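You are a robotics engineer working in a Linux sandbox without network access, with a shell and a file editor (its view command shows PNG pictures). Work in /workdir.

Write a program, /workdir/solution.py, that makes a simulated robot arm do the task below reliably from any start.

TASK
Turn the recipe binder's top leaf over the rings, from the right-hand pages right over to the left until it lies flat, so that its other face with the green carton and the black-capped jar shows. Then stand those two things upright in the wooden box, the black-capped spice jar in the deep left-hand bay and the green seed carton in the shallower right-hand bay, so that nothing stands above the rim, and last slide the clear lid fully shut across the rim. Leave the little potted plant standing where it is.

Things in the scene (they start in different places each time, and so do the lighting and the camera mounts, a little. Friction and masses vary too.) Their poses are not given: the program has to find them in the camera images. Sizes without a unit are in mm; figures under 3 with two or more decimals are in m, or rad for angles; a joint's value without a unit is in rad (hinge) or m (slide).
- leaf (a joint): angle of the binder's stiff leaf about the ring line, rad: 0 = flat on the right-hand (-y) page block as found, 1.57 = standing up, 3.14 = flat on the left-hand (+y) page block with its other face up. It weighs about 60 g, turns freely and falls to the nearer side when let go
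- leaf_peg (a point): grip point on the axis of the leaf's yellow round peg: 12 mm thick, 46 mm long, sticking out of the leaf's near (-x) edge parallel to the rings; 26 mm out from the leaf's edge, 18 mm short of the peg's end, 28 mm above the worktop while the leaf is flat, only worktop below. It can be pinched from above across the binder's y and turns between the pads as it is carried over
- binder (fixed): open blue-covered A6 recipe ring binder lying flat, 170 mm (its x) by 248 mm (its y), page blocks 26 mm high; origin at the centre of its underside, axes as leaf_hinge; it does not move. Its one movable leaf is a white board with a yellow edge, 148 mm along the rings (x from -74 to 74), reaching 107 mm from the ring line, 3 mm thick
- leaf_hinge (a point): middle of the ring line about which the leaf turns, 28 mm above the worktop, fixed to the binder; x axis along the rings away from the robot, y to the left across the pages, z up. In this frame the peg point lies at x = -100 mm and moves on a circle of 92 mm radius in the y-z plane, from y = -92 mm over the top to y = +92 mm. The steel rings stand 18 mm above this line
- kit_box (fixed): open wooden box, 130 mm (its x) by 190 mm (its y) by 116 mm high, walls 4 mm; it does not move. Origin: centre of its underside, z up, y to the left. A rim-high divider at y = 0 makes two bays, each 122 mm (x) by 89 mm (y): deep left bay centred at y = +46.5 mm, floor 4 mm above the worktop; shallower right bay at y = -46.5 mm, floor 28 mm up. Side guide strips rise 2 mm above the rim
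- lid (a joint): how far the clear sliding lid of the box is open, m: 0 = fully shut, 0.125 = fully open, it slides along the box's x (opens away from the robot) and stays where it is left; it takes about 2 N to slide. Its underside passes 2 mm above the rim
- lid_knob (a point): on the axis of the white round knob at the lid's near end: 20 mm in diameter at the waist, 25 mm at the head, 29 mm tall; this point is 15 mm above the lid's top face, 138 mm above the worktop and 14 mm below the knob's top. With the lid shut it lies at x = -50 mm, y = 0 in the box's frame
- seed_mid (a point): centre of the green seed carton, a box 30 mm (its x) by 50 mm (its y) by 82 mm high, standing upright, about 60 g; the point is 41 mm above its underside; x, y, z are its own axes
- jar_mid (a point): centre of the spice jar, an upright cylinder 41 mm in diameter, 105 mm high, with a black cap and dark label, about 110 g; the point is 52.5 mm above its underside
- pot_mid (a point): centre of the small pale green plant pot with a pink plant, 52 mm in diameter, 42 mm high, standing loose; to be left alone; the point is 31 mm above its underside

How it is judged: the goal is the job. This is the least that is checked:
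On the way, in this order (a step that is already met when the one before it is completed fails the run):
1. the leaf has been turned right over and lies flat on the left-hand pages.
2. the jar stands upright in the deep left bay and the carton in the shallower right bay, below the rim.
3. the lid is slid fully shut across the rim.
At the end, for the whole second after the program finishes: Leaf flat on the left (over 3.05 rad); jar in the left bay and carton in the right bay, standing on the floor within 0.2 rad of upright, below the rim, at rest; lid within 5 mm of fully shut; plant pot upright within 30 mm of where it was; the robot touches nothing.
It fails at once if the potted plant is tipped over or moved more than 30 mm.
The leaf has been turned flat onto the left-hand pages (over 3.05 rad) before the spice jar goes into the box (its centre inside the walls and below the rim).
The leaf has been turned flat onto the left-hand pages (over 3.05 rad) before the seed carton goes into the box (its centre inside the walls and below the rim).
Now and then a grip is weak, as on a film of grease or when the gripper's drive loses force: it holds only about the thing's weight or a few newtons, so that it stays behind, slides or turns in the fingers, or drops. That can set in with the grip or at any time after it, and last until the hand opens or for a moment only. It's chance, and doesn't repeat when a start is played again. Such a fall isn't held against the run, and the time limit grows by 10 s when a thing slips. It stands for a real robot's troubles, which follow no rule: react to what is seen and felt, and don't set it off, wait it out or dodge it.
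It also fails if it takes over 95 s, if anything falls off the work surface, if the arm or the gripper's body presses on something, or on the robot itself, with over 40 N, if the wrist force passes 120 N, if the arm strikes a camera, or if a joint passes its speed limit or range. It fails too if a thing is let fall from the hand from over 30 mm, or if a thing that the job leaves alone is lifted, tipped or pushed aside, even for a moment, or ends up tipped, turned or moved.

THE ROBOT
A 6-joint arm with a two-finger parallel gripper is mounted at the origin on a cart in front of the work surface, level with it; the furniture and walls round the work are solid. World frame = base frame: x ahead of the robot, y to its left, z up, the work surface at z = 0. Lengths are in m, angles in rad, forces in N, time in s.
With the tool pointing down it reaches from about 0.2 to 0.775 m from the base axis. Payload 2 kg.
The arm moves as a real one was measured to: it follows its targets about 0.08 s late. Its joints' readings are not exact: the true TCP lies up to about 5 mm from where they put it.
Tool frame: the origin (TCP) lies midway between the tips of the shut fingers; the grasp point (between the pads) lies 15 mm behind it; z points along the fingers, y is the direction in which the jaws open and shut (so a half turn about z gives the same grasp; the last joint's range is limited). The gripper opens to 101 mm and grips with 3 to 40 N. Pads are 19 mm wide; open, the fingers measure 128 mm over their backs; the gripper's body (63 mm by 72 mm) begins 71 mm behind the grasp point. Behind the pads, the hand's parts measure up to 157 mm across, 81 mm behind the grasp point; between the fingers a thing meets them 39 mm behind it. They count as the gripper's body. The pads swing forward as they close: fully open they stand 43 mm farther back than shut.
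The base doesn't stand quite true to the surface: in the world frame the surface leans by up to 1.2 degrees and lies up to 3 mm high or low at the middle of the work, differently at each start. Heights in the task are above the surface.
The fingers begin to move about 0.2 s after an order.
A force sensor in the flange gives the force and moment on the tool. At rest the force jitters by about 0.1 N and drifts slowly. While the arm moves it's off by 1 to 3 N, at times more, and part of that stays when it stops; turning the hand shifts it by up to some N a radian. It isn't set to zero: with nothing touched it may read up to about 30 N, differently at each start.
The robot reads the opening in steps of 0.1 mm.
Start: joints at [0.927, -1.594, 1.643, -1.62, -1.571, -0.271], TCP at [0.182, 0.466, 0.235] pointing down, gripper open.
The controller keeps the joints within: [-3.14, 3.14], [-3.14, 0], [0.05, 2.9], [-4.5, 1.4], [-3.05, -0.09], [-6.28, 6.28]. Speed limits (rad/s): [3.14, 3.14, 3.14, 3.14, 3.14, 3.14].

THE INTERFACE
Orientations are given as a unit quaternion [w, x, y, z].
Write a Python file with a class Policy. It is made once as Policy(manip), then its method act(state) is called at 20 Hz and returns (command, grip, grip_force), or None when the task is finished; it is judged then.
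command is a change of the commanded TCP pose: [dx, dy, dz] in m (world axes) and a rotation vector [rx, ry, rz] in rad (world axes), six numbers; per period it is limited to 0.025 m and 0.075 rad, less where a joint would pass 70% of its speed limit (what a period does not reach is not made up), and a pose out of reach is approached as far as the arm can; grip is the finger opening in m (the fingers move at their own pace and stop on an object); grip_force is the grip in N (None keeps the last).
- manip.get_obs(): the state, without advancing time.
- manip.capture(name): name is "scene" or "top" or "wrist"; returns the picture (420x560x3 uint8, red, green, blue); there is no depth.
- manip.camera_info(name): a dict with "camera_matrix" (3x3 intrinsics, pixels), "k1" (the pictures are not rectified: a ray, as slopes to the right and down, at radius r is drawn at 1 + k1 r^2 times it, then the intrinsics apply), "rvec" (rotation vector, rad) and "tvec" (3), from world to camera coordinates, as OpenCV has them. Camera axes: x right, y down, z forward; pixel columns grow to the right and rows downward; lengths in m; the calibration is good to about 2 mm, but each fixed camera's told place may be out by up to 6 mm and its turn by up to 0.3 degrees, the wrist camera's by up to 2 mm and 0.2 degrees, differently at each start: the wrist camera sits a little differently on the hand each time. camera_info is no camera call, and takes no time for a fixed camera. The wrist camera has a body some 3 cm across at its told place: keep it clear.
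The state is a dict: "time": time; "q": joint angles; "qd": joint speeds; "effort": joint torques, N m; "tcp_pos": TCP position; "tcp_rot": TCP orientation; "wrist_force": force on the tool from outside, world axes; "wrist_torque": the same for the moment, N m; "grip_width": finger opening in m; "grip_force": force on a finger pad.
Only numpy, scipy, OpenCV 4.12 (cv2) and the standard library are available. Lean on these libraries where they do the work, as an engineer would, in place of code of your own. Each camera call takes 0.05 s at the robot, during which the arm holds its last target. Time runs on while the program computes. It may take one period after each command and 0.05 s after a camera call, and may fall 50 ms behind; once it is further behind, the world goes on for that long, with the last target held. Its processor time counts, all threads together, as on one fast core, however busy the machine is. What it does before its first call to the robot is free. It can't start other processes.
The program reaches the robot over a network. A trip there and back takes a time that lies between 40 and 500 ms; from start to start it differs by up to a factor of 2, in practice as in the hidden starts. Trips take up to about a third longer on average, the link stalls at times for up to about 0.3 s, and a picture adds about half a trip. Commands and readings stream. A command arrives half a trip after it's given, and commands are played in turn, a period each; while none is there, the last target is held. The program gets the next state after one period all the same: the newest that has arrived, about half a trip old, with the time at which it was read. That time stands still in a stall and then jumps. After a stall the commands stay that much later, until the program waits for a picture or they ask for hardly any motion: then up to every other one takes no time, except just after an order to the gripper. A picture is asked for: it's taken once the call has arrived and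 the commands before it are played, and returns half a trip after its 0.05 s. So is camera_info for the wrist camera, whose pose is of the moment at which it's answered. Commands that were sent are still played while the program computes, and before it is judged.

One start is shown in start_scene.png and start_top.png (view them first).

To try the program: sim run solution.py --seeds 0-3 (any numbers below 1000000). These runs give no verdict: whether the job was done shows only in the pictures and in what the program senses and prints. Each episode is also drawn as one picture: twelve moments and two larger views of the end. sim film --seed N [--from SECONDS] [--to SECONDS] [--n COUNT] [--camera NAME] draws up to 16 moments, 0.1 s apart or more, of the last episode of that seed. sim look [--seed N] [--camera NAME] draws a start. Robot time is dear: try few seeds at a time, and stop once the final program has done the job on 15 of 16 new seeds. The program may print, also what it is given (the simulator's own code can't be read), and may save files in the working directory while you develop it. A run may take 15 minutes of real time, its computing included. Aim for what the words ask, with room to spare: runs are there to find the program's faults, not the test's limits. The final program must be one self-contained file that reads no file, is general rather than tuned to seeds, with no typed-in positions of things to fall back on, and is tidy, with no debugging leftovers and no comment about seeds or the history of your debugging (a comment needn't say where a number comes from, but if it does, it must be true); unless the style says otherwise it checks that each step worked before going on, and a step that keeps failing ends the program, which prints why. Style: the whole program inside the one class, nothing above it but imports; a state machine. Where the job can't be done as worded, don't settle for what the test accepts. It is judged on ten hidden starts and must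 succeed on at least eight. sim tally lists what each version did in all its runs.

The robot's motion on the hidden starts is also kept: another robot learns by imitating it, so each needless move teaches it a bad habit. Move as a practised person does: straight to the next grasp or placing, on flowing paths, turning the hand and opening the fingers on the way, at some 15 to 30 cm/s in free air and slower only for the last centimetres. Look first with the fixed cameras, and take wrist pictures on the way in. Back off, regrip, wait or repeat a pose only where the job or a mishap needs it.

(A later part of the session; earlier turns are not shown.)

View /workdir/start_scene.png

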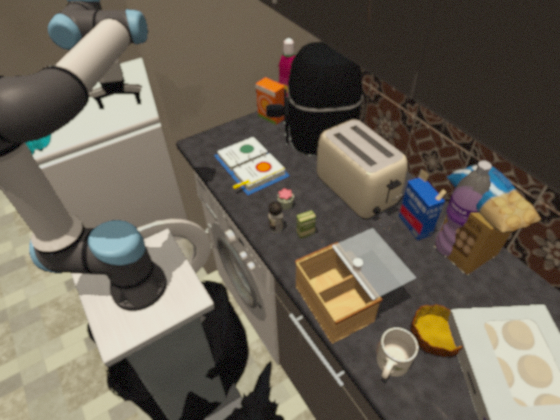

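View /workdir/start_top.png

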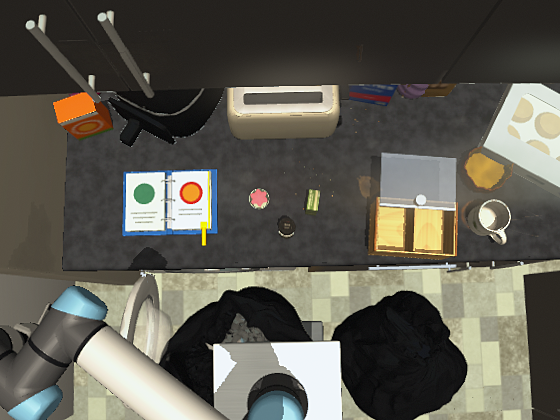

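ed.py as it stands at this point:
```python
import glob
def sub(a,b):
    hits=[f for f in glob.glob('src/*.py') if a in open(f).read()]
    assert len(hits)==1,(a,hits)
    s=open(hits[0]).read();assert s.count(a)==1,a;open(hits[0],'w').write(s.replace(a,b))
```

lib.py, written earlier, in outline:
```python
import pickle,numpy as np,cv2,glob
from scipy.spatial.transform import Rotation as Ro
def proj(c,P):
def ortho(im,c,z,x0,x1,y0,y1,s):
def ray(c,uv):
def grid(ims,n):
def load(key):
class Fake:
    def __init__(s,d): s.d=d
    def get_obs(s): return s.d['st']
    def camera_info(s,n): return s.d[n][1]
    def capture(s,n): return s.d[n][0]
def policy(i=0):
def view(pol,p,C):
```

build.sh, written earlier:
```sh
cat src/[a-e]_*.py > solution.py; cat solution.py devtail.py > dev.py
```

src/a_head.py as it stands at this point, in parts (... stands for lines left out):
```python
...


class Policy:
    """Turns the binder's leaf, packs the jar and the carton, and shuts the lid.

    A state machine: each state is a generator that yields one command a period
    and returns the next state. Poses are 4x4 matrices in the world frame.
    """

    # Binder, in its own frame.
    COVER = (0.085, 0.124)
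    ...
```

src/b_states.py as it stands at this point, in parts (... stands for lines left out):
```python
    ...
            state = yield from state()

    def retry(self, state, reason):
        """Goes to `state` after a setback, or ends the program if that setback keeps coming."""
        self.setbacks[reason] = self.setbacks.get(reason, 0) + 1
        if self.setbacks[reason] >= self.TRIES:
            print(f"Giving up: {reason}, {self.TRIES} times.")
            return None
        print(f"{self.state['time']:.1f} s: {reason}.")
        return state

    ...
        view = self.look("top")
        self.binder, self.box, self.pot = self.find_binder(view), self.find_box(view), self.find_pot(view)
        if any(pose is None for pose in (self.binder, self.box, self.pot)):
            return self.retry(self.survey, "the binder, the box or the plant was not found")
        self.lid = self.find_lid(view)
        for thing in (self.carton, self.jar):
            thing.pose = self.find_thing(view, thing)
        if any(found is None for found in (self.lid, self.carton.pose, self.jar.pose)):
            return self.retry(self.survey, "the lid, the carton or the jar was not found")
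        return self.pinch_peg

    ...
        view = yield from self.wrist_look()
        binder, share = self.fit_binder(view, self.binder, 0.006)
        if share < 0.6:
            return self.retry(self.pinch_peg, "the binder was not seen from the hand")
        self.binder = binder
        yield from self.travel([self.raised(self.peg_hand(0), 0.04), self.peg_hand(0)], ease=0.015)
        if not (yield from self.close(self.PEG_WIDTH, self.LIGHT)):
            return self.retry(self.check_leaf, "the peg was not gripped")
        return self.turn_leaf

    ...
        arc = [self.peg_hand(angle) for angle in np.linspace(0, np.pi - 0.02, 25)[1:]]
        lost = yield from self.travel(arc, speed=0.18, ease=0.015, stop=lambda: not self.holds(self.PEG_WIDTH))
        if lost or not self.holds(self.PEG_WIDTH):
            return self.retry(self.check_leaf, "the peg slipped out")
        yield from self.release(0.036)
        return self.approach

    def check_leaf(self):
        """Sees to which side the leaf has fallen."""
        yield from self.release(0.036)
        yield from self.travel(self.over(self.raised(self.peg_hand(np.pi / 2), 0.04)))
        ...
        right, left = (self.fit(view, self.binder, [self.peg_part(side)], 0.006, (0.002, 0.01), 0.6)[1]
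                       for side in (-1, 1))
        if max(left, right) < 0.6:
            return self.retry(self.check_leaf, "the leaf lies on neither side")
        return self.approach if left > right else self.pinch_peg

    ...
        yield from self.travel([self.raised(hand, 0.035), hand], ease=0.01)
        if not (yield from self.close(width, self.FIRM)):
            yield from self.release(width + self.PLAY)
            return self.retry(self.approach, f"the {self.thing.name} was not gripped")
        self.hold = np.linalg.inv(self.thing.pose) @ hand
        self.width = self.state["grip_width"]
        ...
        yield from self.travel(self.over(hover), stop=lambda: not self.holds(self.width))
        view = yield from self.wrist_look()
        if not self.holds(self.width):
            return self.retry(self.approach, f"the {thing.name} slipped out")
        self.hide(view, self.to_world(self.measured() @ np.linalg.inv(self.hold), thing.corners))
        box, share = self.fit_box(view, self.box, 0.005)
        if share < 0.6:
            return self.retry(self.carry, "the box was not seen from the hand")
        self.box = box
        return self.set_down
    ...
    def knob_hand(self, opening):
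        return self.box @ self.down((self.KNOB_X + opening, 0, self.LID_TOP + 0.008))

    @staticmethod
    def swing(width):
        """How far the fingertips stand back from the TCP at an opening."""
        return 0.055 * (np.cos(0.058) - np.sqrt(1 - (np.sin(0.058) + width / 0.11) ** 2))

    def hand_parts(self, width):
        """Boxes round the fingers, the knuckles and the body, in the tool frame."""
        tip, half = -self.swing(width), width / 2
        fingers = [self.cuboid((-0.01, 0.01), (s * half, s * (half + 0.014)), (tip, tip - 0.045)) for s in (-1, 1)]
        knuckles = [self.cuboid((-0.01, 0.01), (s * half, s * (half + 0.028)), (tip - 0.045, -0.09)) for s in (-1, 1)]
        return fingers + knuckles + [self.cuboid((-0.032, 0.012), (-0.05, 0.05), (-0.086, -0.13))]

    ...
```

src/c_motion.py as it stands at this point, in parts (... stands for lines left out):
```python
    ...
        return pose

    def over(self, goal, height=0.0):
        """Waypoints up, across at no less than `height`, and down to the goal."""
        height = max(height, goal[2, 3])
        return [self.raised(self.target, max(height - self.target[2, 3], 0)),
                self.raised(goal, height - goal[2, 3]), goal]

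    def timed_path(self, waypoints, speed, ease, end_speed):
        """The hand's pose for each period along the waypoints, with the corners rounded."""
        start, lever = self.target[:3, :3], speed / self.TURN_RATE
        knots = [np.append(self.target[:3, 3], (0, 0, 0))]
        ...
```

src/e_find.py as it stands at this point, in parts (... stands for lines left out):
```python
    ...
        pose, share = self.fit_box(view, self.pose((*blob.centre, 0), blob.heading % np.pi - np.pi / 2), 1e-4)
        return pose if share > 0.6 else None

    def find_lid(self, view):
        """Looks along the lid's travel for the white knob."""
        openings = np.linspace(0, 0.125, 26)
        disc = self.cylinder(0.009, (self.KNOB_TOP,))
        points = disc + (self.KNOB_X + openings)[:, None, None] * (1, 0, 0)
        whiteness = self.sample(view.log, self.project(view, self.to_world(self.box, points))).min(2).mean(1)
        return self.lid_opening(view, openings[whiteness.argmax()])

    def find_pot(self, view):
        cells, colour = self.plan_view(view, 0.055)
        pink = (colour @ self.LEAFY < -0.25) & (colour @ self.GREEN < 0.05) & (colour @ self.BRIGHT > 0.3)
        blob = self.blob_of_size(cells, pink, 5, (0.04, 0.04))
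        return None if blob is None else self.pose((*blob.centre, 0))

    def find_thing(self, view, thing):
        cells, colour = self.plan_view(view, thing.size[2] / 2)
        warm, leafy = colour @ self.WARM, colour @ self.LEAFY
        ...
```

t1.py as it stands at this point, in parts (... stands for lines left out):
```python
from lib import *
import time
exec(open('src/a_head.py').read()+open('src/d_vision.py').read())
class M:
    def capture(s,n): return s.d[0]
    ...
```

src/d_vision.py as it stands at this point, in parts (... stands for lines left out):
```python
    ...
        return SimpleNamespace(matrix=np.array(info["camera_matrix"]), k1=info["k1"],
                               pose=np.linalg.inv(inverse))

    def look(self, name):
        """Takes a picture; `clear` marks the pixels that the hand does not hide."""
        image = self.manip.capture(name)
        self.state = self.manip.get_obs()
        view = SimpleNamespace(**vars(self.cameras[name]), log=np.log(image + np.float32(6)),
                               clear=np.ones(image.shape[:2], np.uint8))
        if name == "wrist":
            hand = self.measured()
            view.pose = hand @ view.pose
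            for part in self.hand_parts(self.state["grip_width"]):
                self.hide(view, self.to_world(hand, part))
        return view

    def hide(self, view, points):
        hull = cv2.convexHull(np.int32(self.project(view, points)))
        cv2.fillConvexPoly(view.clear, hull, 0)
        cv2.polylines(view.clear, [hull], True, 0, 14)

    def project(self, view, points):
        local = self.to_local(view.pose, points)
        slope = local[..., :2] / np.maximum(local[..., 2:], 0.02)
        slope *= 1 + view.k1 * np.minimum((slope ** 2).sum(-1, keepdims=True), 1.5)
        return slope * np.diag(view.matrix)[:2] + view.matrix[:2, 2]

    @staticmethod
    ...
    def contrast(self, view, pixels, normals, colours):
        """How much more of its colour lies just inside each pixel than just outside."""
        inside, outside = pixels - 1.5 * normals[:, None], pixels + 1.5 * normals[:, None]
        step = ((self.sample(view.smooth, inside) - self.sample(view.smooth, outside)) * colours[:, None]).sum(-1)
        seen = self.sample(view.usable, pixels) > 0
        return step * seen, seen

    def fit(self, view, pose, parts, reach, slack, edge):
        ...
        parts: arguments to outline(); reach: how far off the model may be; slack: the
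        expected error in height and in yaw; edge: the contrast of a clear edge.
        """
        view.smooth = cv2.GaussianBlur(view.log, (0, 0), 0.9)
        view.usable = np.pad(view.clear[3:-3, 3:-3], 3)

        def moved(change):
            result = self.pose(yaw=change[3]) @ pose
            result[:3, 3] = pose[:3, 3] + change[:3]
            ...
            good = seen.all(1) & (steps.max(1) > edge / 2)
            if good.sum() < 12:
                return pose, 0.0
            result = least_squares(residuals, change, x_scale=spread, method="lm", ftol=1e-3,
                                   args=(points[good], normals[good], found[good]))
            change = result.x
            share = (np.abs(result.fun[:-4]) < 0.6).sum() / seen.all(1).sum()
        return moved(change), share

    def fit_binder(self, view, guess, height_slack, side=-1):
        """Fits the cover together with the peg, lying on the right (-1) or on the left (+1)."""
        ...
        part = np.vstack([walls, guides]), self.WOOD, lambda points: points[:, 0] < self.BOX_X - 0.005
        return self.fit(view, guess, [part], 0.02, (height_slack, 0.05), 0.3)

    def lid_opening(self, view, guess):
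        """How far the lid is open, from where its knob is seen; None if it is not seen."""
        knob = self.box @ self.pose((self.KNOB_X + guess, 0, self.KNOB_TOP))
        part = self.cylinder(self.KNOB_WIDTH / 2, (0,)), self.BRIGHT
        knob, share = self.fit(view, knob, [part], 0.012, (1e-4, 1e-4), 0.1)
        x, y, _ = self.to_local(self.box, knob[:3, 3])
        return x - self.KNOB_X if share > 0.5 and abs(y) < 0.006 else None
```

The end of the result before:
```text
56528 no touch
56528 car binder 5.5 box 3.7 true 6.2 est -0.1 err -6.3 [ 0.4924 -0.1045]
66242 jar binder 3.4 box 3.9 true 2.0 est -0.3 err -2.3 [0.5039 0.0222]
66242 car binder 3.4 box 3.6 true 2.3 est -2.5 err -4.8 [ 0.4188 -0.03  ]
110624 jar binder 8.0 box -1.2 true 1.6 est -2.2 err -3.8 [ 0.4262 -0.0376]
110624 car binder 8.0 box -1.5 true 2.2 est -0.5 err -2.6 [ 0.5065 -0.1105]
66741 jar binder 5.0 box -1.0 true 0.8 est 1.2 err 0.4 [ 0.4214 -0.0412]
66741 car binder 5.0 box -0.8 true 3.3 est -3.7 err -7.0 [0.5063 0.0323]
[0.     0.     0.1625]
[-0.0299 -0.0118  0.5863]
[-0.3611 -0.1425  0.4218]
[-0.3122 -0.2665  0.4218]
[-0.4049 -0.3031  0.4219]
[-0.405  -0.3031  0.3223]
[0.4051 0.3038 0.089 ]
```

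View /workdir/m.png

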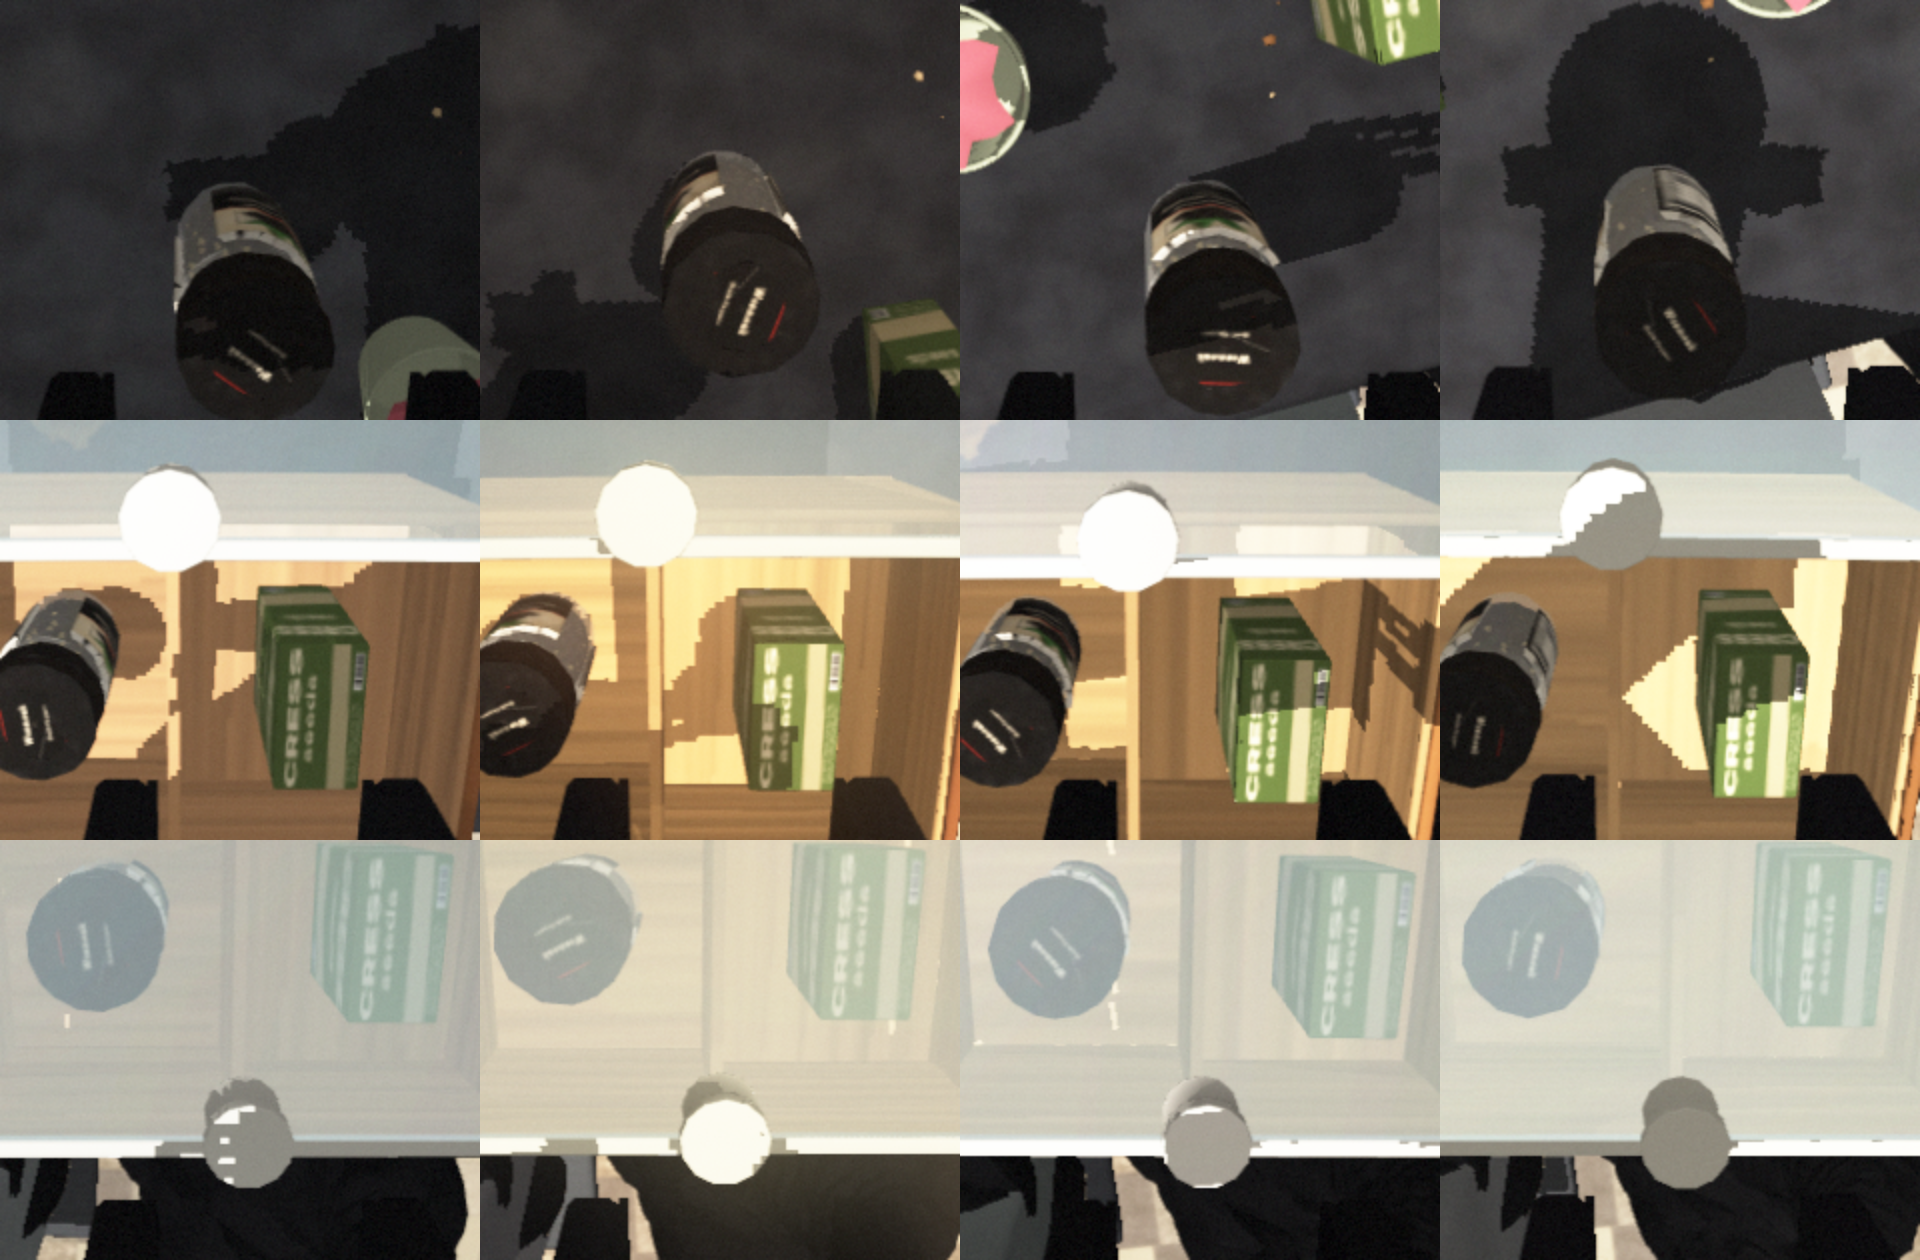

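```bash
cd /workdir; cat > src/a_head.py <<'E'
import itertools
from types import SimpleNamespace

import cv2
import numpy as np
from scipy import ndimage
from scipy.interpolate import make_interp_spline
from scipy.optimize import least_squares
from scipy.spatial.transform import Rotation


class Policy:
    """Turns the binder's leaf, packs the jar and the carton, and shuts the lid.

    A state machine: each state is a generator that yields one command a period
    and returns the next state. Poses are 4x4 matrices in the world frame. The top
    camera finds everything; a wrist picture on the way in refines each target.
    """

    # Binder, in its own frame.
    COVER = (0.085, 0.124)
    PEG_X, PEG_CIRCLE, HINGE_Z, PEG_WIDTH = -0.100, 0.092, 0.028, 0.012
    # Box, in its own frame.
    BOX_X, BOX_Y, GUIDE_Y, RIM, WALL, BAY_Y = 0.065, 0.095, 0.099, 0.116, 0.004, 0.0465
    LID_TOP, KNOB_X, KNOB_TOP, KNOB_WIDTH = 0.123, -0.050, 0.152, 0.025
    # Motion.
    PERIOD, FAST, NEAR, CREEP, TURN_RATE, ACCEL = 0.05, 0.28, 0.10, 0.022, 1.3, 0.9
    CROSSING, CARRY_GAP = 0.15, 0.025
    # Gripping: depth of the pads on a thing, spare opening, forces.
    GRASP_DEPTH, PLAY, FIRM, LIGHT = 0.025, 0.022, 15.0, 5.0
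    TRIES = 5
    # Weights on log red, green and blue; those that sum to zero ignore shadows.
    WARM, COOL, GREEN, LEAFY = (1, 0, -1), (-1, 0, 1), (0, 1, -1), (-1, 1, 0)
    BRIGHT, WOOD, NOT_WOOD, ANY_COLOUR = (0.4, 0.3, 0.3), (1.4, 0, -1), (-1.4, 0, 1), (0, 0, 0)

E
cat > src/b_states.py <<'E'
    def __init__(self, manip):
        self.manip = manip
        self.state = manip.get_obs()
        self.target = self.measured()
        self.grip, self.force = self.state["grip_width"], self.LIGHT
        self.cameras = {name: self.calibration(name) for name in ("top", "wrist")}
        # A thing's frame is at its centre, with z along its height.
        self.jar = SimpleNamespace(
            name="jar", size=np.array([0.041, 0.041, 0.105]), corners=self.cylinder(0.02, (-0.052, 0.052)),
            colour=self.WARM, on_wood=self.NOT_WOOD, edge=0.1, bay=self.BAY_Y, floor=0.004,
            pose=None, packed=False)
        self.carton = SimpleNamespace(
            name="carton", size=np.array([0.030, 0.050, 0.082]),
            corners=self.cuboid((-0.015, 0.015), (-0.025, 0.025), (-0.041, 0.041)),
            colour=self.GREEN, on_wood=self.LEAFY, edge=0.2, bay=-self.BAY_Y, floor=0.028,
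            pose=None, packed=False)
        self.things = (self.jar, self.carton)
        self.binder = self.box = self.pot = self.lid = None
        # The chosen grasp: the hand's pose in the thing's frame, and the width between the pads.
        self.hold = self.width = None
        self.setbacks = {}
        self.machine = self.run()

    def act(self, state):
        self.state = state
        command = next(self.machine, None)
        return None if command is None else (command, self.grip, self.force)

    def run(self):
        state = self.survey
        while state:
            state = yield from state()

    def retry(self, state, reason):
        """Goes to `state` after a setback, or ends the program if that setback keeps coming."""
        self.setbacks[reason] = self.setbacks.get(reason, 0) + 1
        if self.setbacks[reason] >= self.TRIES:
            return self.give_up(f"{reason}, {self.TRIES} times")
        print(f"{self.state['time']:.1f} s: {reason}.")
        return state

    @staticmethod
    def give_up(reason):
        print(f"Giving up: {reason}.")

    @property
    def thing(self):
        """The thing to pack next."""
        return next((thing for thing in self.things if not thing.packed), None)

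    # ------------------------------------------------------------------ states

    def survey(self):
        view = yield from self.look("top")
        self.binder, self.box, self.pot = self.find_binder(view), self.find_box(view), self.find_pot(view)
        if any(pose is None for pose in (self.binder, self.box, self.pot)):
            return self.retry(self.survey, "the binder, the box or the plant was not found")
        self.lid = self.find_lid(view)
        for thing in self.things:
            thing.pose = self.find_on_worktop(view, thing, may_lie=False)
        if any(found is None for found in (self.lid, self.carton.pose, self.jar.pose)):
            return self.retry(self.survey, "the lid, the carton or the jar was not found")
        return self.pinch_peg

    def pinch_peg(self):
        self.grip = self.PEG_WIDTH + self.PLAY
        yield from self.travel([self.binder @ self.down((self.PEG_X - 0.01, -0.055, 0.13))])
        view = yield from self.look("wrist")
        binder, share = self.fit_binder(view, self.binder, 0.007)
        if share < 0.6:
            return self.retry(self.pinch_peg, "the binder was not seen from the hand")
        # What the top camera got wrong for the binder, it got wrong for everything.
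        for pose in (self.cameras["top"].pose, self.box, self.pot, self.jar.pose, self.carton.pose):
            pose[:2, 3] += binder[:2, 3] - self.binder[:2, 3]
        self.binder = binder
        free = self.state["wrist_force"]
        yield from self.travel([self.raised(self.peg_hand(0), 0.045), self.peg_hand(0)], ease=0.015)
        if not (yield from self.close(self.PEG_WIDTH, self.LIGHT)):
            return self.retry(self.check_leaf, "the peg was not gripped")
        self.binder = self.shifted_by_feel(self.binder, free, lean=3.0)
        return self.turn_leaf

    def turn_leaf(self):
        arc = [self.peg_hand(angle) for angle in np.linspace(0, np.pi - 0.02, 25)[1:]]
        if (yield from self.travel(arc, speed=0.18, ease=0.015, stop=lambda: not self.holds(self.PEG_WIDTH))):
            return self.retry(self.check_leaf, "the peg slipped out")
        yield from self.release(self.PEG_WIDTH + self.PLAY)
        return self.approach

    def check_leaf(self):
        """Sees to which side the leaf has fallen."""
        yield from self.release(self.PEG_WIDTH + self.PLAY)
        yield from self.travel(self.over(self.raised(self.peg_hand(np.pi / 2), 0.04)))
        view = yield from self.look("wrist")
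        right, left = (self.fit(view, self.binder, [self.peg_part(side)], 0.006, (0.002, 0.01), 0.6)[1]
                       for side in (-1, 1))
        if max(left, right) < 0.6:
            return self.retry(self.check_leaf, "the leaf lies on neither side")
        return self.approach if left > right else self.pinch_peg

    def approach(self):
        thing = self.thing
        if not self.choose_grasp():
            return self.give_up(f"there is no room for the hand round the {thing.name}")
        above = thing.pose @ self.hold @ self.pose((0, 0, -0.07))
        yield from self.travel(self.over(above, self.crossing(above)), opening=self.width + self.PLAY)
        view = yield from self.look("wrist")
        pose, share = self.fit_thing(view, thing, thing.pose, 0.02)
        if share < 0.5:
            return self.retry(self.search, f"the {thing.name} is not where it was expected")
        thing.pose = pose
        return self.grasp

    def grasp(self):
        hand = self.thing.pose @ self.hold
        yield from self.wait(lambda: self.state["grip_width"] > self.width, 1.0)
        yield from self.travel([hand @ self.pose((0, 0, -0.04)), hand], ease=0.01)
        if not (yield from self.close(self.width, self.FIRM)):
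            yield from self.release(self.width + self.PLAY)
            return self.retry(self.approach, f"the {self.thing.name} was not gripped")
        return self.carry if self.upright(self.thing.pose) else self.stand_up

    def carry(self):
        thing = self.thing
        hover = self.raised(self.bay_hand(), self.RIM + self.CARRY_GAP - thing.floor)
        if (yield from self.travel(self.over(hover), stop=self.dropped)):
            return self.after_drop()
        view = yield from self.look("wrist")
        if self.dropped():
            return self.after_drop()
        self.hide(view, self.to_world(self.target @ np.linalg.inv(self.hold), thing.corners))
        box, share = self.fit_box(view, self.box, 0.005)
        if share < 0.6:
            return self.retry(self.carry, "the box was not seen from the hand")
        self.box = box
        return self.set_down

    def set_down(self):
        thing, hand = self.thing, self.bay_hand()
        landed = yield from self.lower(hand)
        if self.dropped():
            return self.after_drop()
        yield from self.release(self.width + 0.009)
        thing.pose, thing.packed = hand @ np.linalg.inv(self.hold), True
        return self.approach if landed and self.thing else self.check_box

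    def after_drop(self):
        """The state that looks for the thing nearest to where it left the fingers."""
        thing, here = self.thing, self.measured()
        if np.linalg.norm(here[:2, 3] - thing.pose[:2, 3]) < 0.02:
            state = self.approach
        elif np.linalg.norm(here[:2, 3] - self.in_bay(thing, thing)[:2, 3]) < 0.02:
            thing.pose, thing.packed = self.bay_hand() @ np.linalg.inv(self.hold), True
            state = self.check_box
        else:
            state = self.search
        return self.retry(state, f"the {thing.name} slipped out")

    def check_box(self):
        """Sees, on the way to the knob, that what was put in the box stands in its bay."""
        yield from self.travel(self.over(self.box @ self.down((0.005, -0.02, 0.19))),
                               opening=self.KNOB_WIDTH + self.PLAY)
        view = yield from self.look("wrist")
        box, share = self.fit_box(view, self.box, 0.004)
        if share > 0.6:
            self.box = box
        for thing in self.things:
            if thing.packed and self.find_in_bay(view, thing, thing) is None:
                thing.packed = False
                return self.retry(self.search, f"the {thing.name} does not stand in its bay")
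        self.lid = self.lid_opening(view, self.lid) or self.lid
        return self.approach if self.thing else self.shut_lid

    def shut_lid(self):
        """Draws the knob a little past the end stop, in a grip light enough to yield there."""
        hand, free = self.knob_hand(self.lid), self.state["wrist_force"]
        yield from self.travel(self.over(hand, self.target[2, 3]), ease=0.01)
        if (yield from self.close(self.KNOB_WIDTH, self.LIGHT)):
            self.box = self.shifted_by_feel(self.box, free)
            yield from self.travel([self.knob_hand(-0.004)], speed=0.18, ease=0.015,
                                   stop=lambda: not self.holds(0.018))
        yield from self.release(self.KNOB_WIDTH + self.PLAY)
        return self.check_lid

    def check_lid(self):
        yield from self.travel([self.raised(self.target, self.box[2, 3] + 0.19 - self.target[2, 3])])
        view = yield from self.look("wrist")
        lid = self.find_lid(view)
        if lid is None:
            yield from self.travel([self.raised(self.knob_hand(self.lid / 2), 0.06)])
            return self.retry(self.check_lid, "the knob was not seen")
        self.lid = lid
        if lid > 0.003:
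            return self.retry(self.shut_lid, "the lid is still open")
        print("Done: leaf turned, jar and carton packed, lid shut.")
        return None

    def search(self):
        """Draws the arm back out of the top camera's view, and looks for a dropped thing."""
        thing = self.thing
        aside = self.down((self.box[0, 3] - 0.2, self.box[1, 3], 0.2))
        yield from self.travel(self.over(aside), opening=thing.size[0] + self.PLAY)
        view = yield from self.look("top")
        for owner in self.things:
            pose = None if owner.packed else self.find_in_bay(view, thing, owner)
            if pose is not None:
                thing.pose, thing.packed = pose, owner is thing
                return self.check_box if thing.packed else self.approach
        pose = self.find_on_worktop(view, thing, may_lie=True)
        if pose is None:
            return self.retry(self.search, f"the {thing.name} is neither on the free worktop nor upright in a bay")
        thing.pose = pose
        return self.approach

    def stand_up(self):
        """Stands a thing that was picked up lying on a free spot, to be gripped again from above."""
        thing, hand = self.thing, self.choose_stand()
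        if hand is None:
            yield from self.release(self.width + self.PLAY)
            return self.give_up(f"there is no room to stand the {thing.name} up")
        if not (yield from self.travel(self.over(self.raised(hand, 0.05), 0.18), speed=0.2, stop=self.dropped)):
            yield from self.arrive()
            yield from self.lower(hand)
        if self.dropped():
            return self.retry(self.search, f"the {thing.name} slipped out")
        thing.pose = hand @ np.linalg.inv(self.hold)
        yield from self.release(self.width + self.PLAY)
        yield from self.travel([self.raised(self.target @ self.pose((0, 0, -0.03)), 0.05)])
        return self.approach

    # ---------------------------------------------------------------- planning

    def peg_hand(self, angle):
        """The hand's pose for an angle of the leaf.

        At first the peg rolls down the pad that pushes it; it wedges unless the hand rises by as much.
        """
        y, z = -self.PEG_CIRCLE * np.cos(angle), self.PEG_CIRCLE * np.sin(angle)
        rolled = self.PEG_WIDTH / 2 * np.interp(angle, (0, 1, np.pi), (0, 1.05, 0))
        return self.binder @ self.down((self.PEG_X - 0.002, y, self.HINGE_Z + z + rolled - 0.018))

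    def knob_hand(self, opening):
        return self.box @ self.down((self.KNOB_X + opening, 0, self.LID_TOP + 0.008))

    def shifted_by_feel(self, frame, free, lean=0.0):
        """Shifts a gripped fixture's frame along its y, so that the jaws press that way with `lean` N."""
        load = (self.state["wrist_force"] - free) @ frame[:3, 1]
        return frame @ self.pose((0, np.clip((load + lean) / 5000, -0.003, 0.003), 0))

    def in_bay(self, thing, owner, yaw=0.0):
        """The pose of `thing` standing in the middle of the uncovered part of `owner`'s bay."""
        middle = (self.WALL + self.lid) / 2 - self.BOX_X
        return self.box @ self.pose((middle, owner.bay, owner.floor + thing.size[2] / 2), yaw)

    def bay_hand(self):
        """The wider the grip, the further the jaws are turned towards the bay's length."""
        yaw = np.interp(self.width, (0.030, 0.041, 0.050), (0, -0.8, -np.pi / 2))
        return self.in_bay(self.thing, self.thing, yaw - self.yaw(self.hold)) @ self.hold

    def surface(self, y):
        """The worktop's height, from its heights under the box and under the binder."""
        return np.interp(y, (self.box[1, 3], self.binder[1, 3]), (self.box[2, 3], self.binder[2, 3]))

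    def crossing(self, goal):
        """The height at which the empty hand clears everything on its way to the goal."""
        knob = self.knob_hand(self.lid)[:2, 3]
        gap = np.linalg.norm(np.linspace(self.target[:2, 3], goal[:2, 3]) - knob, axis=1).min()
        return self.CROSSING + (0.025 if gap < 0.055 else 0)

    @staticmethod
    def swing(width):
        """How far the fingertips stand back from the TCP at an opening."""
        return 0.055 * (np.cos(0.058) - np.sqrt(1 - (np.sin(0.058) + width / 0.11) ** 2))

    def finger_parts(self, width):
        """Boxes round the two fingers and their links, in the tool frame."""
        tip, half = -self.swing(width), width / 2
        return [self.cuboid((-0.011, 0.011), (side * half, side * (half + thickness)), heights)
                for side in (-1, 1)
                for thickness, heights in ((0.014, (tip, tip - 0.022, tip - 0.045)), (0.028, (tip - 0.045, -0.1)))]

    def clearance(self, hand, width):
        """The least gap between the hand, with its camera and wrist, and what stands on the worktop."""
        fingers = np.vstack(self.finger_parts(width))
        balls = np.array([(0, 0, -0.12, 0.05), (0, 0, -0.18, 0.05), (0, 0, -0.25, 0.06), (0, 0, -0.34, 0.07),
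                          (*self.cameras["wrist"].pose[:3, 3], 0.03)])
        radii = np.append(np.zeros(len(fingers)), balls[:, 3])
        points = self.to_world(hand, np.vstack([fingers, balls[:, :3]]))
        wall = self.WALL / 2
        solids = [(self.pot, (0.026, 0.026, 0.065)), (self.binder, (*self.COVER, 0.046)),
                  (self.box @ self.pose((self.lid, 0, 0)), (self.BOX_X, self.BOX_Y, self.LID_TOP)),
                  (self.box @ self.pose((self.KNOB_X + self.lid, 0, 0)), (0.012, 0.012, self.KNOB_TOP)),
                  (self.box @ self.pose((wall - self.BOX_X, 0, 0)), (wall, self.BOX_Y, self.RIM))]
        solids += [(self.box @ self.pose((0, y, 0)), (self.BOX_X, self.WALL, self.RIM))
                   for y in (-self.BOX_Y, 0, self.BOX_Y)]
        solids += [(other.pose, other.size / 2) for other in self.things if other is not self.thing]
        gaps = [(points[:, 2] - radii)[len(fingers):].min()]
        for pose, half in solids:
            beyond = np.abs(self.to_local(pose, points)) - half
            distance = np.linalg.norm(np.maximum(beyond, 0), axis=1) + np.minimum(beyond.max(1), 0)
            gaps.append((distance - radii).min())
        # The wrist must also keep away from the robot's base and from the back of the worktop.
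        wrist = self.to_world(hand, (0, 0, -0.34))
        return min(*gaps, np.hypot(*wrist[:2]) - 0.3, 0.63 - wrist[0])

    def grasps(self):
        """Ways to grip the thing: the hand's pose, the width, and a penalty in metres of clearance."""
        thing = self.thing
        centre = thing.pose[:3, 3]
        if self.upright(thing.pose):
            if thing is self.jar:
                ways = [(turn - 0.3, thing.size[0], 0.002 * abs(turn)) for turn in np.linspace(-1.6, 1.2, 8)]
            else:
                yaw = self.yaw(thing.pose) % np.pi - np.pi / 2
                ways = [(yaw, thing.size[0], 0), (yaw - np.pi / 2, thing.size[1], 0.005)]
            for yaw, width, penalty in ways:
                rise = thing.size[2] / 2 - self.GRASP_DEPTH - self.swing(width)
                yield self.raised(self.down(centre, yaw), rise), width, penalty
        else:
            # Leaning towards a lying thing's top, the hand still points downwards once that stands.
            heading = np.arctan2(thing.pose[1, 2], thing.pose[0, 2])
            width = thing.size[np.abs(thing.pose[2, :2]).argmin()]
            for lean, along in itertools.product((0.6, 0.45, 0.3), (0.008, 0.022, -0.006)):
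                hand = self.down(centre + along * thing.pose[:3, 2], heading) @ self.pose(pitch=-lean)
                depth = min(0.012, centre[2] - self.surface(centre[1]) - 0.01) + self.swing(width)
                yield hand @ self.pose((0, 0, depth)), width, 0.01 * (0.6 - lean) + 0.1 * abs(along - 0.008)

    def choose_grasp(self):
        rated = [(min(self.clearance(hand, width + self.PLAY), 0.01), penalty, hand, width)
                 for hand, width, penalty in self.grasps()]
        room, _, hand, self.width = max(rated, key=lambda way: way[0] - way[1])
        self.hold = np.linalg.inv(self.thing.pose) @ hand
        return room > 0

    def choose_stand(self):
        """The hand's pose, leaning sideways, that stands the held thing where there is most room."""
        best, most = None, 0.005
        lean = np.arctan2(-self.hold[1, 2], -self.hold[0, 2])
        for share, back, side in itertools.product((0.3, 0.4, 0.5, 0.6, 0.7), (-0.06, 0, 0.05), (1, -1)):
            x, y = (1 - share) * self.box[:2, 3] + share * self.binder[:2, 3]
            spot = (x + back, y, self.surface(y) + self.thing.size[2] / 2)
            hand = self.pose(spot, np.arctan2(y, x) + side * np.pi / 2 - lean) @ self.hold
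            room = min(self.clearance(hand, self.width + self.PLAY), self.clearance(self.down(spot), self.width))
            if room > most:
                best, most = hand, room
        return best

E
cat > src/c_motion.py <<'E'
    # ------------------------------------------------------------------ motion

    def measured(self):
        pose = self.pose(self.state["tcp_pos"])
        pose[:3, :3] = Rotation.from_quat(np.roll(self.state["tcp_rot"], -1)).as_matrix()
        return pose

    def over(self, goal, height=0.0):
        """Waypoints up, across at no less than `height`, and down to the goal."""
        if np.linalg.norm(goal[:2, 3] - self.target[:2, 3]) < 0.005:
            height = 0.0
        height = max(height, goal[2, 3])
        return [self.raised(self.target, max(height - self.target[2, 3], 0)),
                self.raised(goal, height - goal[2, 3]), goal]

    def attitude(self, hand):
        """The hand's lean (a level rotation vector) and its yaw; blending these never winds up the wrist."""
        lean, _ = Rotation.align_vectors(hand[:3, 2], (0, 0, -1))
        return np.append(lean.as_rotvec()[:2], self.yaw(lean.as_matrix().T @ hand[:3, :3]))

    def timed_path(self, waypoints, speed, ease, end_speed):
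        """The hand's pose for each period along the waypoints, with the corners rounded."""
        lever, knots = speed / self.TURN_RATE, []
        for pose in (self.target, *waypoints):
            knot = np.append(pose[:3, 3], lever * self.attitude(pose))
            if len(knots) > 1 and np.linalg.norm(knot - knots[-1]) < 0.008:
                knots.pop()
            if not knots or np.linalg.norm(knot - knots[-1]) > 2e-4:
                knots.append(knot)
        if len(knots) < 2:
            return []
        line, t = [knots[0]], np.linspace(0, 1, 40)[:, None]
        for before, corner, after in zip(knots, knots[1:], knots[2:]):
            enter, leave = (corner + leg * min(0.49, 0.05 / np.linalg.norm(leg))
                            for leg in (before - corner, after - corner))
            line.extend((1 - t) ** 2 * enter + 2 * t * (1 - t) * corner + t ** 2 * leave)
        line = np.array(line + [knots[-1]])
        lengths = np.append(0, np.cumsum(np.linalg.norm(np.diff(line, axis=0), axis=1)))
        curve = make_interp_spline(lengths, line, k=1)

        s = np.linspace(0, lengths[-1], 150)
        bend = np.linalg.norm(np.gradient(np.gradient(curve(s), s, axis=0), s, axis=0), axis=1)
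        limit = np.minimum(np.where(s[-1] - s < ease, end_speed, speed) ** 2, 1.5 * self.ACCEL / (bend + 1e-6))
        limit[[0, -1]] = 0
        speeds = np.sqrt((limit + 2 * self.ACCEL * np.abs(s[:, None] - s)).min(1))
        times = np.append(0, np.cumsum(2 * s[1] / (speeds[1:] + speeds[:-1])))
        ticks = np.linspace(0, times[-1], int(times[-1] / self.PERIOD) + 2)[1:]
        samples = curve(np.interp(ticks, times, s))
        lean, yaw = (Rotation.from_rotvec(samples[:, 3:] / lever * axes) for axes in ((1, 1, 0), (0, 0, 1)))
        poses = np.tile(self.down((0, 0, 0)), (len(samples), 1, 1))
        poses[:, :3, :3] = (lean * yaw).as_matrix() @ poses[:, :3, :3]
        poses[:, :3, 3] = samples[:, :3]
        return poses

    def step_to(self, pose):
        turn = Rotation.from_matrix(pose[:3, :3] @ self.target[:3, :3].T).as_rotvec()
        command = np.append(pose[:3, 3] - self.target[:3, 3], turn)
        self.target = pose
        return command

    def travel(self, waypoints, speed=FAST, ease=0.0, stop=None, opening=None):
        """Moves along the waypoints, more slowly for the last `ease` metres.

        Returns True if `stop` cut the move short. The fingers go to `opening` once under way.
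        """
        origin = self.target[:3, 3]
        for pose in self.timed_path(waypoints, speed, ease, self.NEAR):
            if opening and np.linalg.norm(pose[:3, 3] - origin) > 0.03:
                self.grip = opening
            yield self.step_to(pose)
            if stop and stop():
                return True
        self.grip = opening or self.grip
        return False

    def wait(self, done, patience):
        for _ in range(round(patience / self.PERIOD)):
            if done():
                return True
            yield np.zeros(6)
        return done()

    def arrive(self):
        """Waits for the readings to reach the target; if they never do, the target follows them."""
        def there():
            error = np.abs(self.measured() - self.target)
            return error[:3, 3].max() < 0.001 and error.max() < 0.01

        if not (yield from self.wait(there, 1.2)):
            self.target = self.measured()

    def holds(self, width):
        return self.state["grip_width"] > width - 0.006

    def dropped(self):
        return not self.holds(self.width)

    def close(self, width, force):
        """Shuts the fingers; True once they have stopped on something of about this width."""
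        def squeezing():
            return self.state["grip_width"] < width + 0.005 and self.state["grip_force"] > 0.5 * force

        self.grip, self.force = 0.0, force
        yield from self.wait(lambda: squeezing() or not self.holds(width), 1.6)
        return squeezing() and self.holds(width)

    def release(self, opening):
        loose = min(self.state["grip_width"] + 0.002, opening - 0.001)
        self.grip = opening
        yield from self.wait(lambda: self.state["grip_width"] > loose, 1.6)

    def lower(self, hand):
        """Lowers the held thing to about `hand`, easing the grip so that it yields; True if felt to land."""
        def ended():
            return self.dropped() or self.state["wrist_force"][2] - free > 3.5

        free = self.state["wrist_force"][2]
        way = [self.raised(hand, 0.75 * (self.target[2, 3] - hand[2, 3])), self.raised(hand, -0.002)]
        for pose in self.timed_path(way, 0.2, self.GRASP_DEPTH + 0.004, self.CREEP):
            if self.dropped():
                return False
            if pose[2, 3] < hand[2, 3] + 0.012:
                self.force = self.LIGHT
            yield self.step_to(pose)
        return (yield from self.travel([self.raised(hand, -0.008)], speed=0.006, stop=ended))

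E
python3 - <<'E'
from ed import sub
s=open('src/e_find.py').read()
a=s.index("    def find_lid");b=s.index("    def find_pot");c=s.index("    def find_thing")
s=s[:a]+'''    def find_lid(self, view):
        """Looks along the lid's travel for the knob's round head."""
        openings = np.arange(-0.004, 0.13, 0.001)
        places = self.cuboid(self.KNOB_X + openings, np.linspace(-0.003, 0.003, 7), (self.KNOB_TOP,))
        head = self.cylinder(self.KNOB_WIDTH / 2, (0,))
        pixels = self.project(view, self.to_world(self.box, head[:, None] + places))
        normals = pixels[:, 0] - pixels[:, 0].mean(0)
        normals /= np.linalg.norm(normals, axis=1, keepdims=True)
        steps, _ = self.contrast(view, pixels, normals, np.tile(self.ANY_COLOUR, (len(head), 1)))
        return self.lid_opening(view, places[np.tanh(steps / 0.15).sum(0).argmax(), 0] - self.KNOB_X)

'''+s[b:c]+'''    def find_in_bay(self, view, thing, owner):
        """The pose of `thing` if it stands in `owner`'s bay."""
        for yaw in (0,) if thing is self.jar else np.radians((90, 60, 120, 30, 150, 0)):
            pose, share = self.fit_thing(view, thing, self.in_bay(thing, owner, yaw), 0.035)
            if share > 0.7 and self.inside_box(pose):
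                return pose
        return None

    def find_on_worktop(self, view, thing, may_lie):
        """The pose of `thing` on the free worktop between the box and the binder."""
        cells, colour = self.plan_view(view, 0.035)
        warm, leafy = colour @ self.WARM, colour @ self.LEAFY
        if thing is self.jar:
            mask = (warm > 0.08) & (warm < 0.5) & (leafy < 0.02)
        else:
            mask = (colour @ self.GREEN > 0.2) & (leafy > -0.08)
        mask &= (cells[..., 1] > self.box[1, 3]) & (cells[..., 1] < self.binder[1, 3])
        for pose, half in ((self.binder, self.COVER), (self.pot, (0.027, 0.027))):
            mask &= (np.abs(self.to_local(pose, cells)[..., :2]) > half).any(-1)
        best, most = None, 0.65
        for blob in self.blobs(cells, ndimage.binary_closing(mask, iterations=2), 9):
            for guess in self.resting_poses(thing, blob, may_lie):
                pose, share = self.fit_thing(view, thing, guess, 0.015)
                if share > most:
                    best, most = pose, share
        if best is not None and not self.upright(best) and self.ends_swapped(view, thing, best):
            best = best @ self.pose(roll=np.pi)
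        return best

    def resting_poses(self, thing, blob, may_lie):
        """The ways in which a thing could rest where a patch of its colour is seen."""
        ground = self.pose((*blob.centre, self.surface(blob.centre[1])), blob.heading)
        if blob.size[0] < 0.09:
            yield ground @ self.pose((0, 0, thing.size[2] / 2), np.pi / 2)
        if may_lie and 0.06 < blob.size[0] < 0.15:
            for axis in (0,) if thing is self.jar else (0, 1):
                lying = self.pose((0, 0, thing.size[axis] / 2), pitch=np.pi / 2)
                yield ground @ lying @ self.pose(yaw=axis * np.pi / 2)

    def ends_swapped(self, view, thing, pose):
        """Whether a lying thing points the other way: the jar's top is dark, the carton's foot has a tan band."""
        up = np.abs(pose[2, :2]).argmax()
        face = np.zeros((2, 6, 7, 3))
        face[..., up] = np.sign(pose[2, up]) / 2
        face[..., 1 - up] = np.linspace(-0.3, 0.3, 7)
        stretch = np.linspace(0.32, 0.44, 6) if thing is self.jar else np.linspace(0.15, 0.35, 6)
        face[..., 2] = np.outer((1, -1), stretch)[..., None]
        pixels = self.project(view, self.to_world(pose, face.reshape(2, -1, 3) * thing.size))
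        top, foot = self.sample(view.log, pixels).mean(1)
        return (top - foot) @ self.BRIGHT > 0 if thing is self.jar else (top - foot) @ self.LEAFY < 0
'''
open('src/e_find.py','w').write(s)
s=open('src/d_vision.py').read()
a=s.index("    def look(");b=s.index("    def hide(")
s=s[:a]+'''    def look(self, name):
        """Takes a picture; for the wrist camera, once the arm has made up its lag."""
        if name == "wrist":
            yield from (np.zeros(6), np.zeros(6))
        image = self.manip.capture(name)
        self.state = self.manip.get_obs()
        yield from self.arrive()
        return self.view(name, image)

    def view(self, name, image):
        """A picture in log colours with its camera; `clear` marks the pixels that the hand does not hide."""
        view = SimpleNamespace(**vars(self.cameras[name]), log=np.log(image + np.float32(6)))
        view.smooth = cv2.GaussianBlur(view.log, (0, 0), 0.9)
        view.clear = np.pad(np.ones(np.subtract(image.shape[:2], 6), np.uint8), 3)
        if name == "wrist":
            hand = self.measured()
            view.pose = hand @ view.pose
            body = self.cuboid((-0.032, 0.012), (-0.05, 0.05), (-0.08, -0.13))
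            for part in (body, *self.finger_parts(self.state["grip_width"])):
                self.hide(view, self.to_world(hand, part))
        return view

'''+s[b:]
open('src/d_vision.py','w').write(s)
sub('''        view.smooth = cv2.GaussianBlur(view.log, (0, 0), 0.9)
        view.usable = np.pad(view.clear[3:-3, 3:-3], 3)

''','')
sub('''        step = ((self.sample(view.smooth, inside) - self.sample(view.smooth, outside)) * colours[:, None]).sum(-1)
        seen = self.sample(view.usable, pixels) > 0
''','''        difference = self.sample(view.smooth, inside) - self.sample(view.smooth, outside)
        step = np.einsum("ijk,ik->ij", difference, colours) if colours.any() else np.abs(difference).max(-1)
        seen = self.sample(view.clear, pixels) > 0
''')
sub('''            share = (np.abs(result.fun[:-4]) < 0.6).sum() / seen.all(1).sum()
        return moved(change), share
''','''        _, pixels, normals, colours = edges(change)
        steps, seen = self.contrast(view, pixels[:, None], normals, colours)
        return moved(change), (steps > edge / 2).sum() / max(seen.sum(), 20)
''')
sub('''            result = least_squares(''','''            change = least_squares(''')
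sub('''found[good]))
            change = result.x
''','''found[good])).x
''')
sub("(0,)), self.BRIGHT","(0,)), self.ANY_COLOUR")
sub("[part], 0.012, (1e-4, 1e-4), 0.1)","[part], 0.006, (1e-4, 1e-4), 0.1)")
sub("share > 0.5 and abs(y)","share > 0.55 and abs(y)")
sub('''    def lid_opening(''','''    def fit_thing(self, view, thing, guess, reach):
        colour, edge = (thing.on_wood, 0.2) if self.inside_box(guess) else (thing.colour, thing.edge)
        yaw_slack = 1e-4 if thing is self.jar and self.upright(guess) else 0.2
        return self.fit(view, guess, [(thing.corners, colour)], reach, (0.0005, yaw_slack), edge)

    def lid_opening(''')
sub('''    @staticmethod
    def to_world(''','''    @staticmethod
    def upright(pose):
        return pose[2, 2] > 0.9

    def inside_box(self, pose):
        x, y, _ = self.to_local(self.box, pose[:3, 3])
        return abs(x) < self.BOX_X and abs(y) < self.BOX_Y

    @staticmethod
    def to_world(''')
E
sed -i "s/pol.cameras=C;.*/pol.cameras=C;pol.state=p['st'];return pol.view(p['name'],p['im'])/" lib.py
sh build.sh; cat > t3.py <<'E'
from lib import *
import time,solution
F=solution.Policy.fit;R=[]
def fit(s,*a):
    r=F(s,*a);R.append(round(float(r[1]),2));return r
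solution.Policy.fit=fit
for i in range(16):
    p=policy(i);t=time.process_time();R.clear()
    try: next(p.survey())
    except StopIteration as e: print(e.value.__name__,round(time.process_time()-t,2),*[None if x is None else x[:2,3].round(3) for x in (p.binder,p.box,p.pot,p.jar.pose,p.carton.pose)],p.lid and round(p.lid,3),R)
for k in (56528,66242,110624,66741):
    P,L,C=load(k)
    for q in P:
        v=view(p,q,C)
        if q['state']=='approach':
            g=q['fits'][0][1];th=p.jar if g[2,3]>.046 else p.carton
            print(th.name,[round(float(p.fit_thing(v,th,p.pose(d)@g,.02)[1]),2) for d in [(0.005,0.005,0.002),(.06,0,0),(0,.06,0),(0,-.06,0),(.07,-.06,0),(.07,.06,0)]])
        if q['state']=='check_box':
            R.clear();p.box=q['fits'][0][1];p.lid=p.find_lid(v);print(p.lid,[p.find_in_bay(v,a,b) is not None for a in p.things for b in p.things],R)
        if q['state']=='shut_lid': R.clear();print(p.find_lid(v),R)
E
python3 t3.py
```

```text
pinch_peg 0.16 [0.527 0.253] [ 0.441 -0.297] [ 0.438 -0.03 ] [0.51  0.022] [ 0.5   -0.103] 0.118 [1.0, 1.0, 1.0, 1.0, 0.49, 1.0]
pinch_peg 0.15 [0.508 0.245] [ 0.413 -0.334] [ 0.506 -0.107] [ 0.42  -0.045] [0.508 0.028] 0.118 [0.99, 1.0, 1.0, 1.0, 0.68, 1.0]
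pinch_peg 0.17 [0.518 0.257] [ 0.435 -0.308] [0.514 0.026] [ 0.434 -0.035] [ 0.514 -0.108] 0.113 [1.0, 1.0, 1.0, 1.0, 0.39, 1.0]
pinch_peg 0.16 [0.514 0.313] [ 0.416 -0.322] [ 0.507 -0.105] [0.499 0.027] [ 0.418 -0.024] 0.12 [1.0, 1.0, 0.97, 1.0, 0.59, 0.46, 1.0]
pinch_peg 0.17 [0.525 0.272] [ 0.424 -0.331] [ 0.423 -0.026] [0.508 0.021] [ 0.505 -0.094] 0.124 [1.0, 1.0, 1.0, 1.0, 0.6, 0.44, 1.0, 0.42]
pinch_peg 0.17 [0.526 0.294] [ 0.41  -0.331] [ 0.434 -0.035] [ 0.513 -0.098] [0.504 0.031] 0.108 [1.0, 1.0, 1.0, 1.0, 0.79, 0.43, 0.99]
pinch_peg 0.17 [0.524 0.303] [ 0.424 -0.298] [ 0.506 -0.107] [0.512 0.031] [ 0.43  -0.043] 0.118 [1.0, 1.0, 1.0, 1.0, 0.28, 0.43, 1.0]
pinch_peg 0.16 [0.52  0.257] [ 0.446 -0.319] [0.501 0.035] [ 0.517 -0.102] [ 0.425 -0.051] 0.122 [0.99, 1.0, 1.0, 1.0, 0.33, 1.0, 0.46]
pinch_peg 0.18 [0.514 0.307] [ 0.439 -0.335] [0.508 0.028] [ 0.427 -0.046] [ 0.499 -0.102] 0.112 [1.0, 1.0, 1.0, 1.0, 0.49, 0.24, 0.41, 0.46, 1.0]
pinch_peg 0.16 [0.531 0.25 ] [ 0.428 -0.347] [ 0.436 -0.028] [ 0.511 -0.098] [0.511 0.021] 0.117 [1.0, 1.0, 1.0, 0.98, 0.68, 0.47, 1.0]
pinch_peg 0.15 [0.5   0.268] [ 0.407 -0.295] [ 0.421 -0.041] [0.496 0.035] [ 0.492 -0.117] 0.124 [1.0, 1.0, 1.0, 1.0, 0.43, 1.0]
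pinch_peg 0.14 [0.535 0.255] [ 0.442 -0.294] [0.516 0.025] [ 0.52  -0.093] [ 0.435 -0.035] 0.111 [0.99, 1.0, 1.0, 0.98, 1.0]
pinch_peg 0.16 [0.513 0.309] [ 0.422 -0.34 ] [0.514 0.026] [ 0.431 -0.045] [ 0.5   -0.105] 0.122 [0.99, 1.0, 1.0, 1.0, 0.66, 0.44, 1.0]
pinch_peg 0.17 [0.524 0.266] [ 0.432 -0.315] [ 0.427 -0.024] [ 0.508 -0.103] [0.506 0.047] 0.116 [0.99, 1.0, 1.0, 1.0, 0.31, 0.49, 1.0]
pinch_peg 0.17 [0.533 0.302] [ 0.417 -0.293] [0.502 0.037] [ 0.508 -0.099] [ 0.44  -0.041] 0.125 [0.99, 1.0, 1.0, 1.0, 0.29, 0.16, 1.0]
pinch_peg 0.23 [0.522 0.3  ] [ 0.429 -0.345] [0.499 0.032] [ 0.512 -0.116] [ 0.434 -0.028] 0.115 [0.99, 1.0, 1.0, 1.0, 0.51, 0.64, 0.69, 0.17, 0.49, 0.33, 1.0, 0.33, 0.43]
jar [0.71, 0.16, 0.0, 0.08, 0.08, 0.14]
carton [0.94, 0.23, 0.0, 0.0, 0.0, 0.0]
0.11573367358911842 [True, False, False, True] [0.89, 0.99, 0.49, 0.34, 0.39, 0.34, 0.29, 0.38, 0.37, 0.9]
-0.0021276615684472505 [0.92]
jar [0.68, 0.12, 0.0, 0.0, 0.0, 0.0]
carton [0.86, 0.2, 0.0, 0.0, 0.0, 0.0]
0.1175294258278658 [True, False, False, False] [0.93, 0.89, 0.42, 0.25, 0.18, 0.16, 0.21, 0.19, 0.16, 0.38, 0.14, 0.09, 0.06, 0.18, 0.29]
-0.0008587876320412108 [1.0]
jar [0.9, 0.19, 0.0, 0.0, 0.46, 0.54]
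carton [0.96, 0.21, 0.0, 0.0, 0.0, 0.0]
0.11090127214342722 [True, False, False, True] [0.88, 1.0, 0.46, 0.37, 0.38, 0.28, 0.26, 0.38, 0.37, 0.86]
-0.0020168521560700245 [0.97]
jar [0.73, 0.0, 0.0, 0.0, 0.63, 0.37]
carton [0.87, 0.19, 0.3, 0.0, 0.0, 0.28]
carton [0.71, 0.21, 0.27, 0.0, 0.0, 0.28]
carton [0.91, 0.2, 0.27, 0.0, 0.0, 0.28]
0.1173391956558799 [True, False, False, False] [0.91, 0.92, 0.43, 0.31, 0.38, 0.23, 0.26, 0.27, 0.23, 0.67, 0.34, 0.34, 0.3, 0.27, 0.59]
-0.0024970721313563385 [0.96]
```

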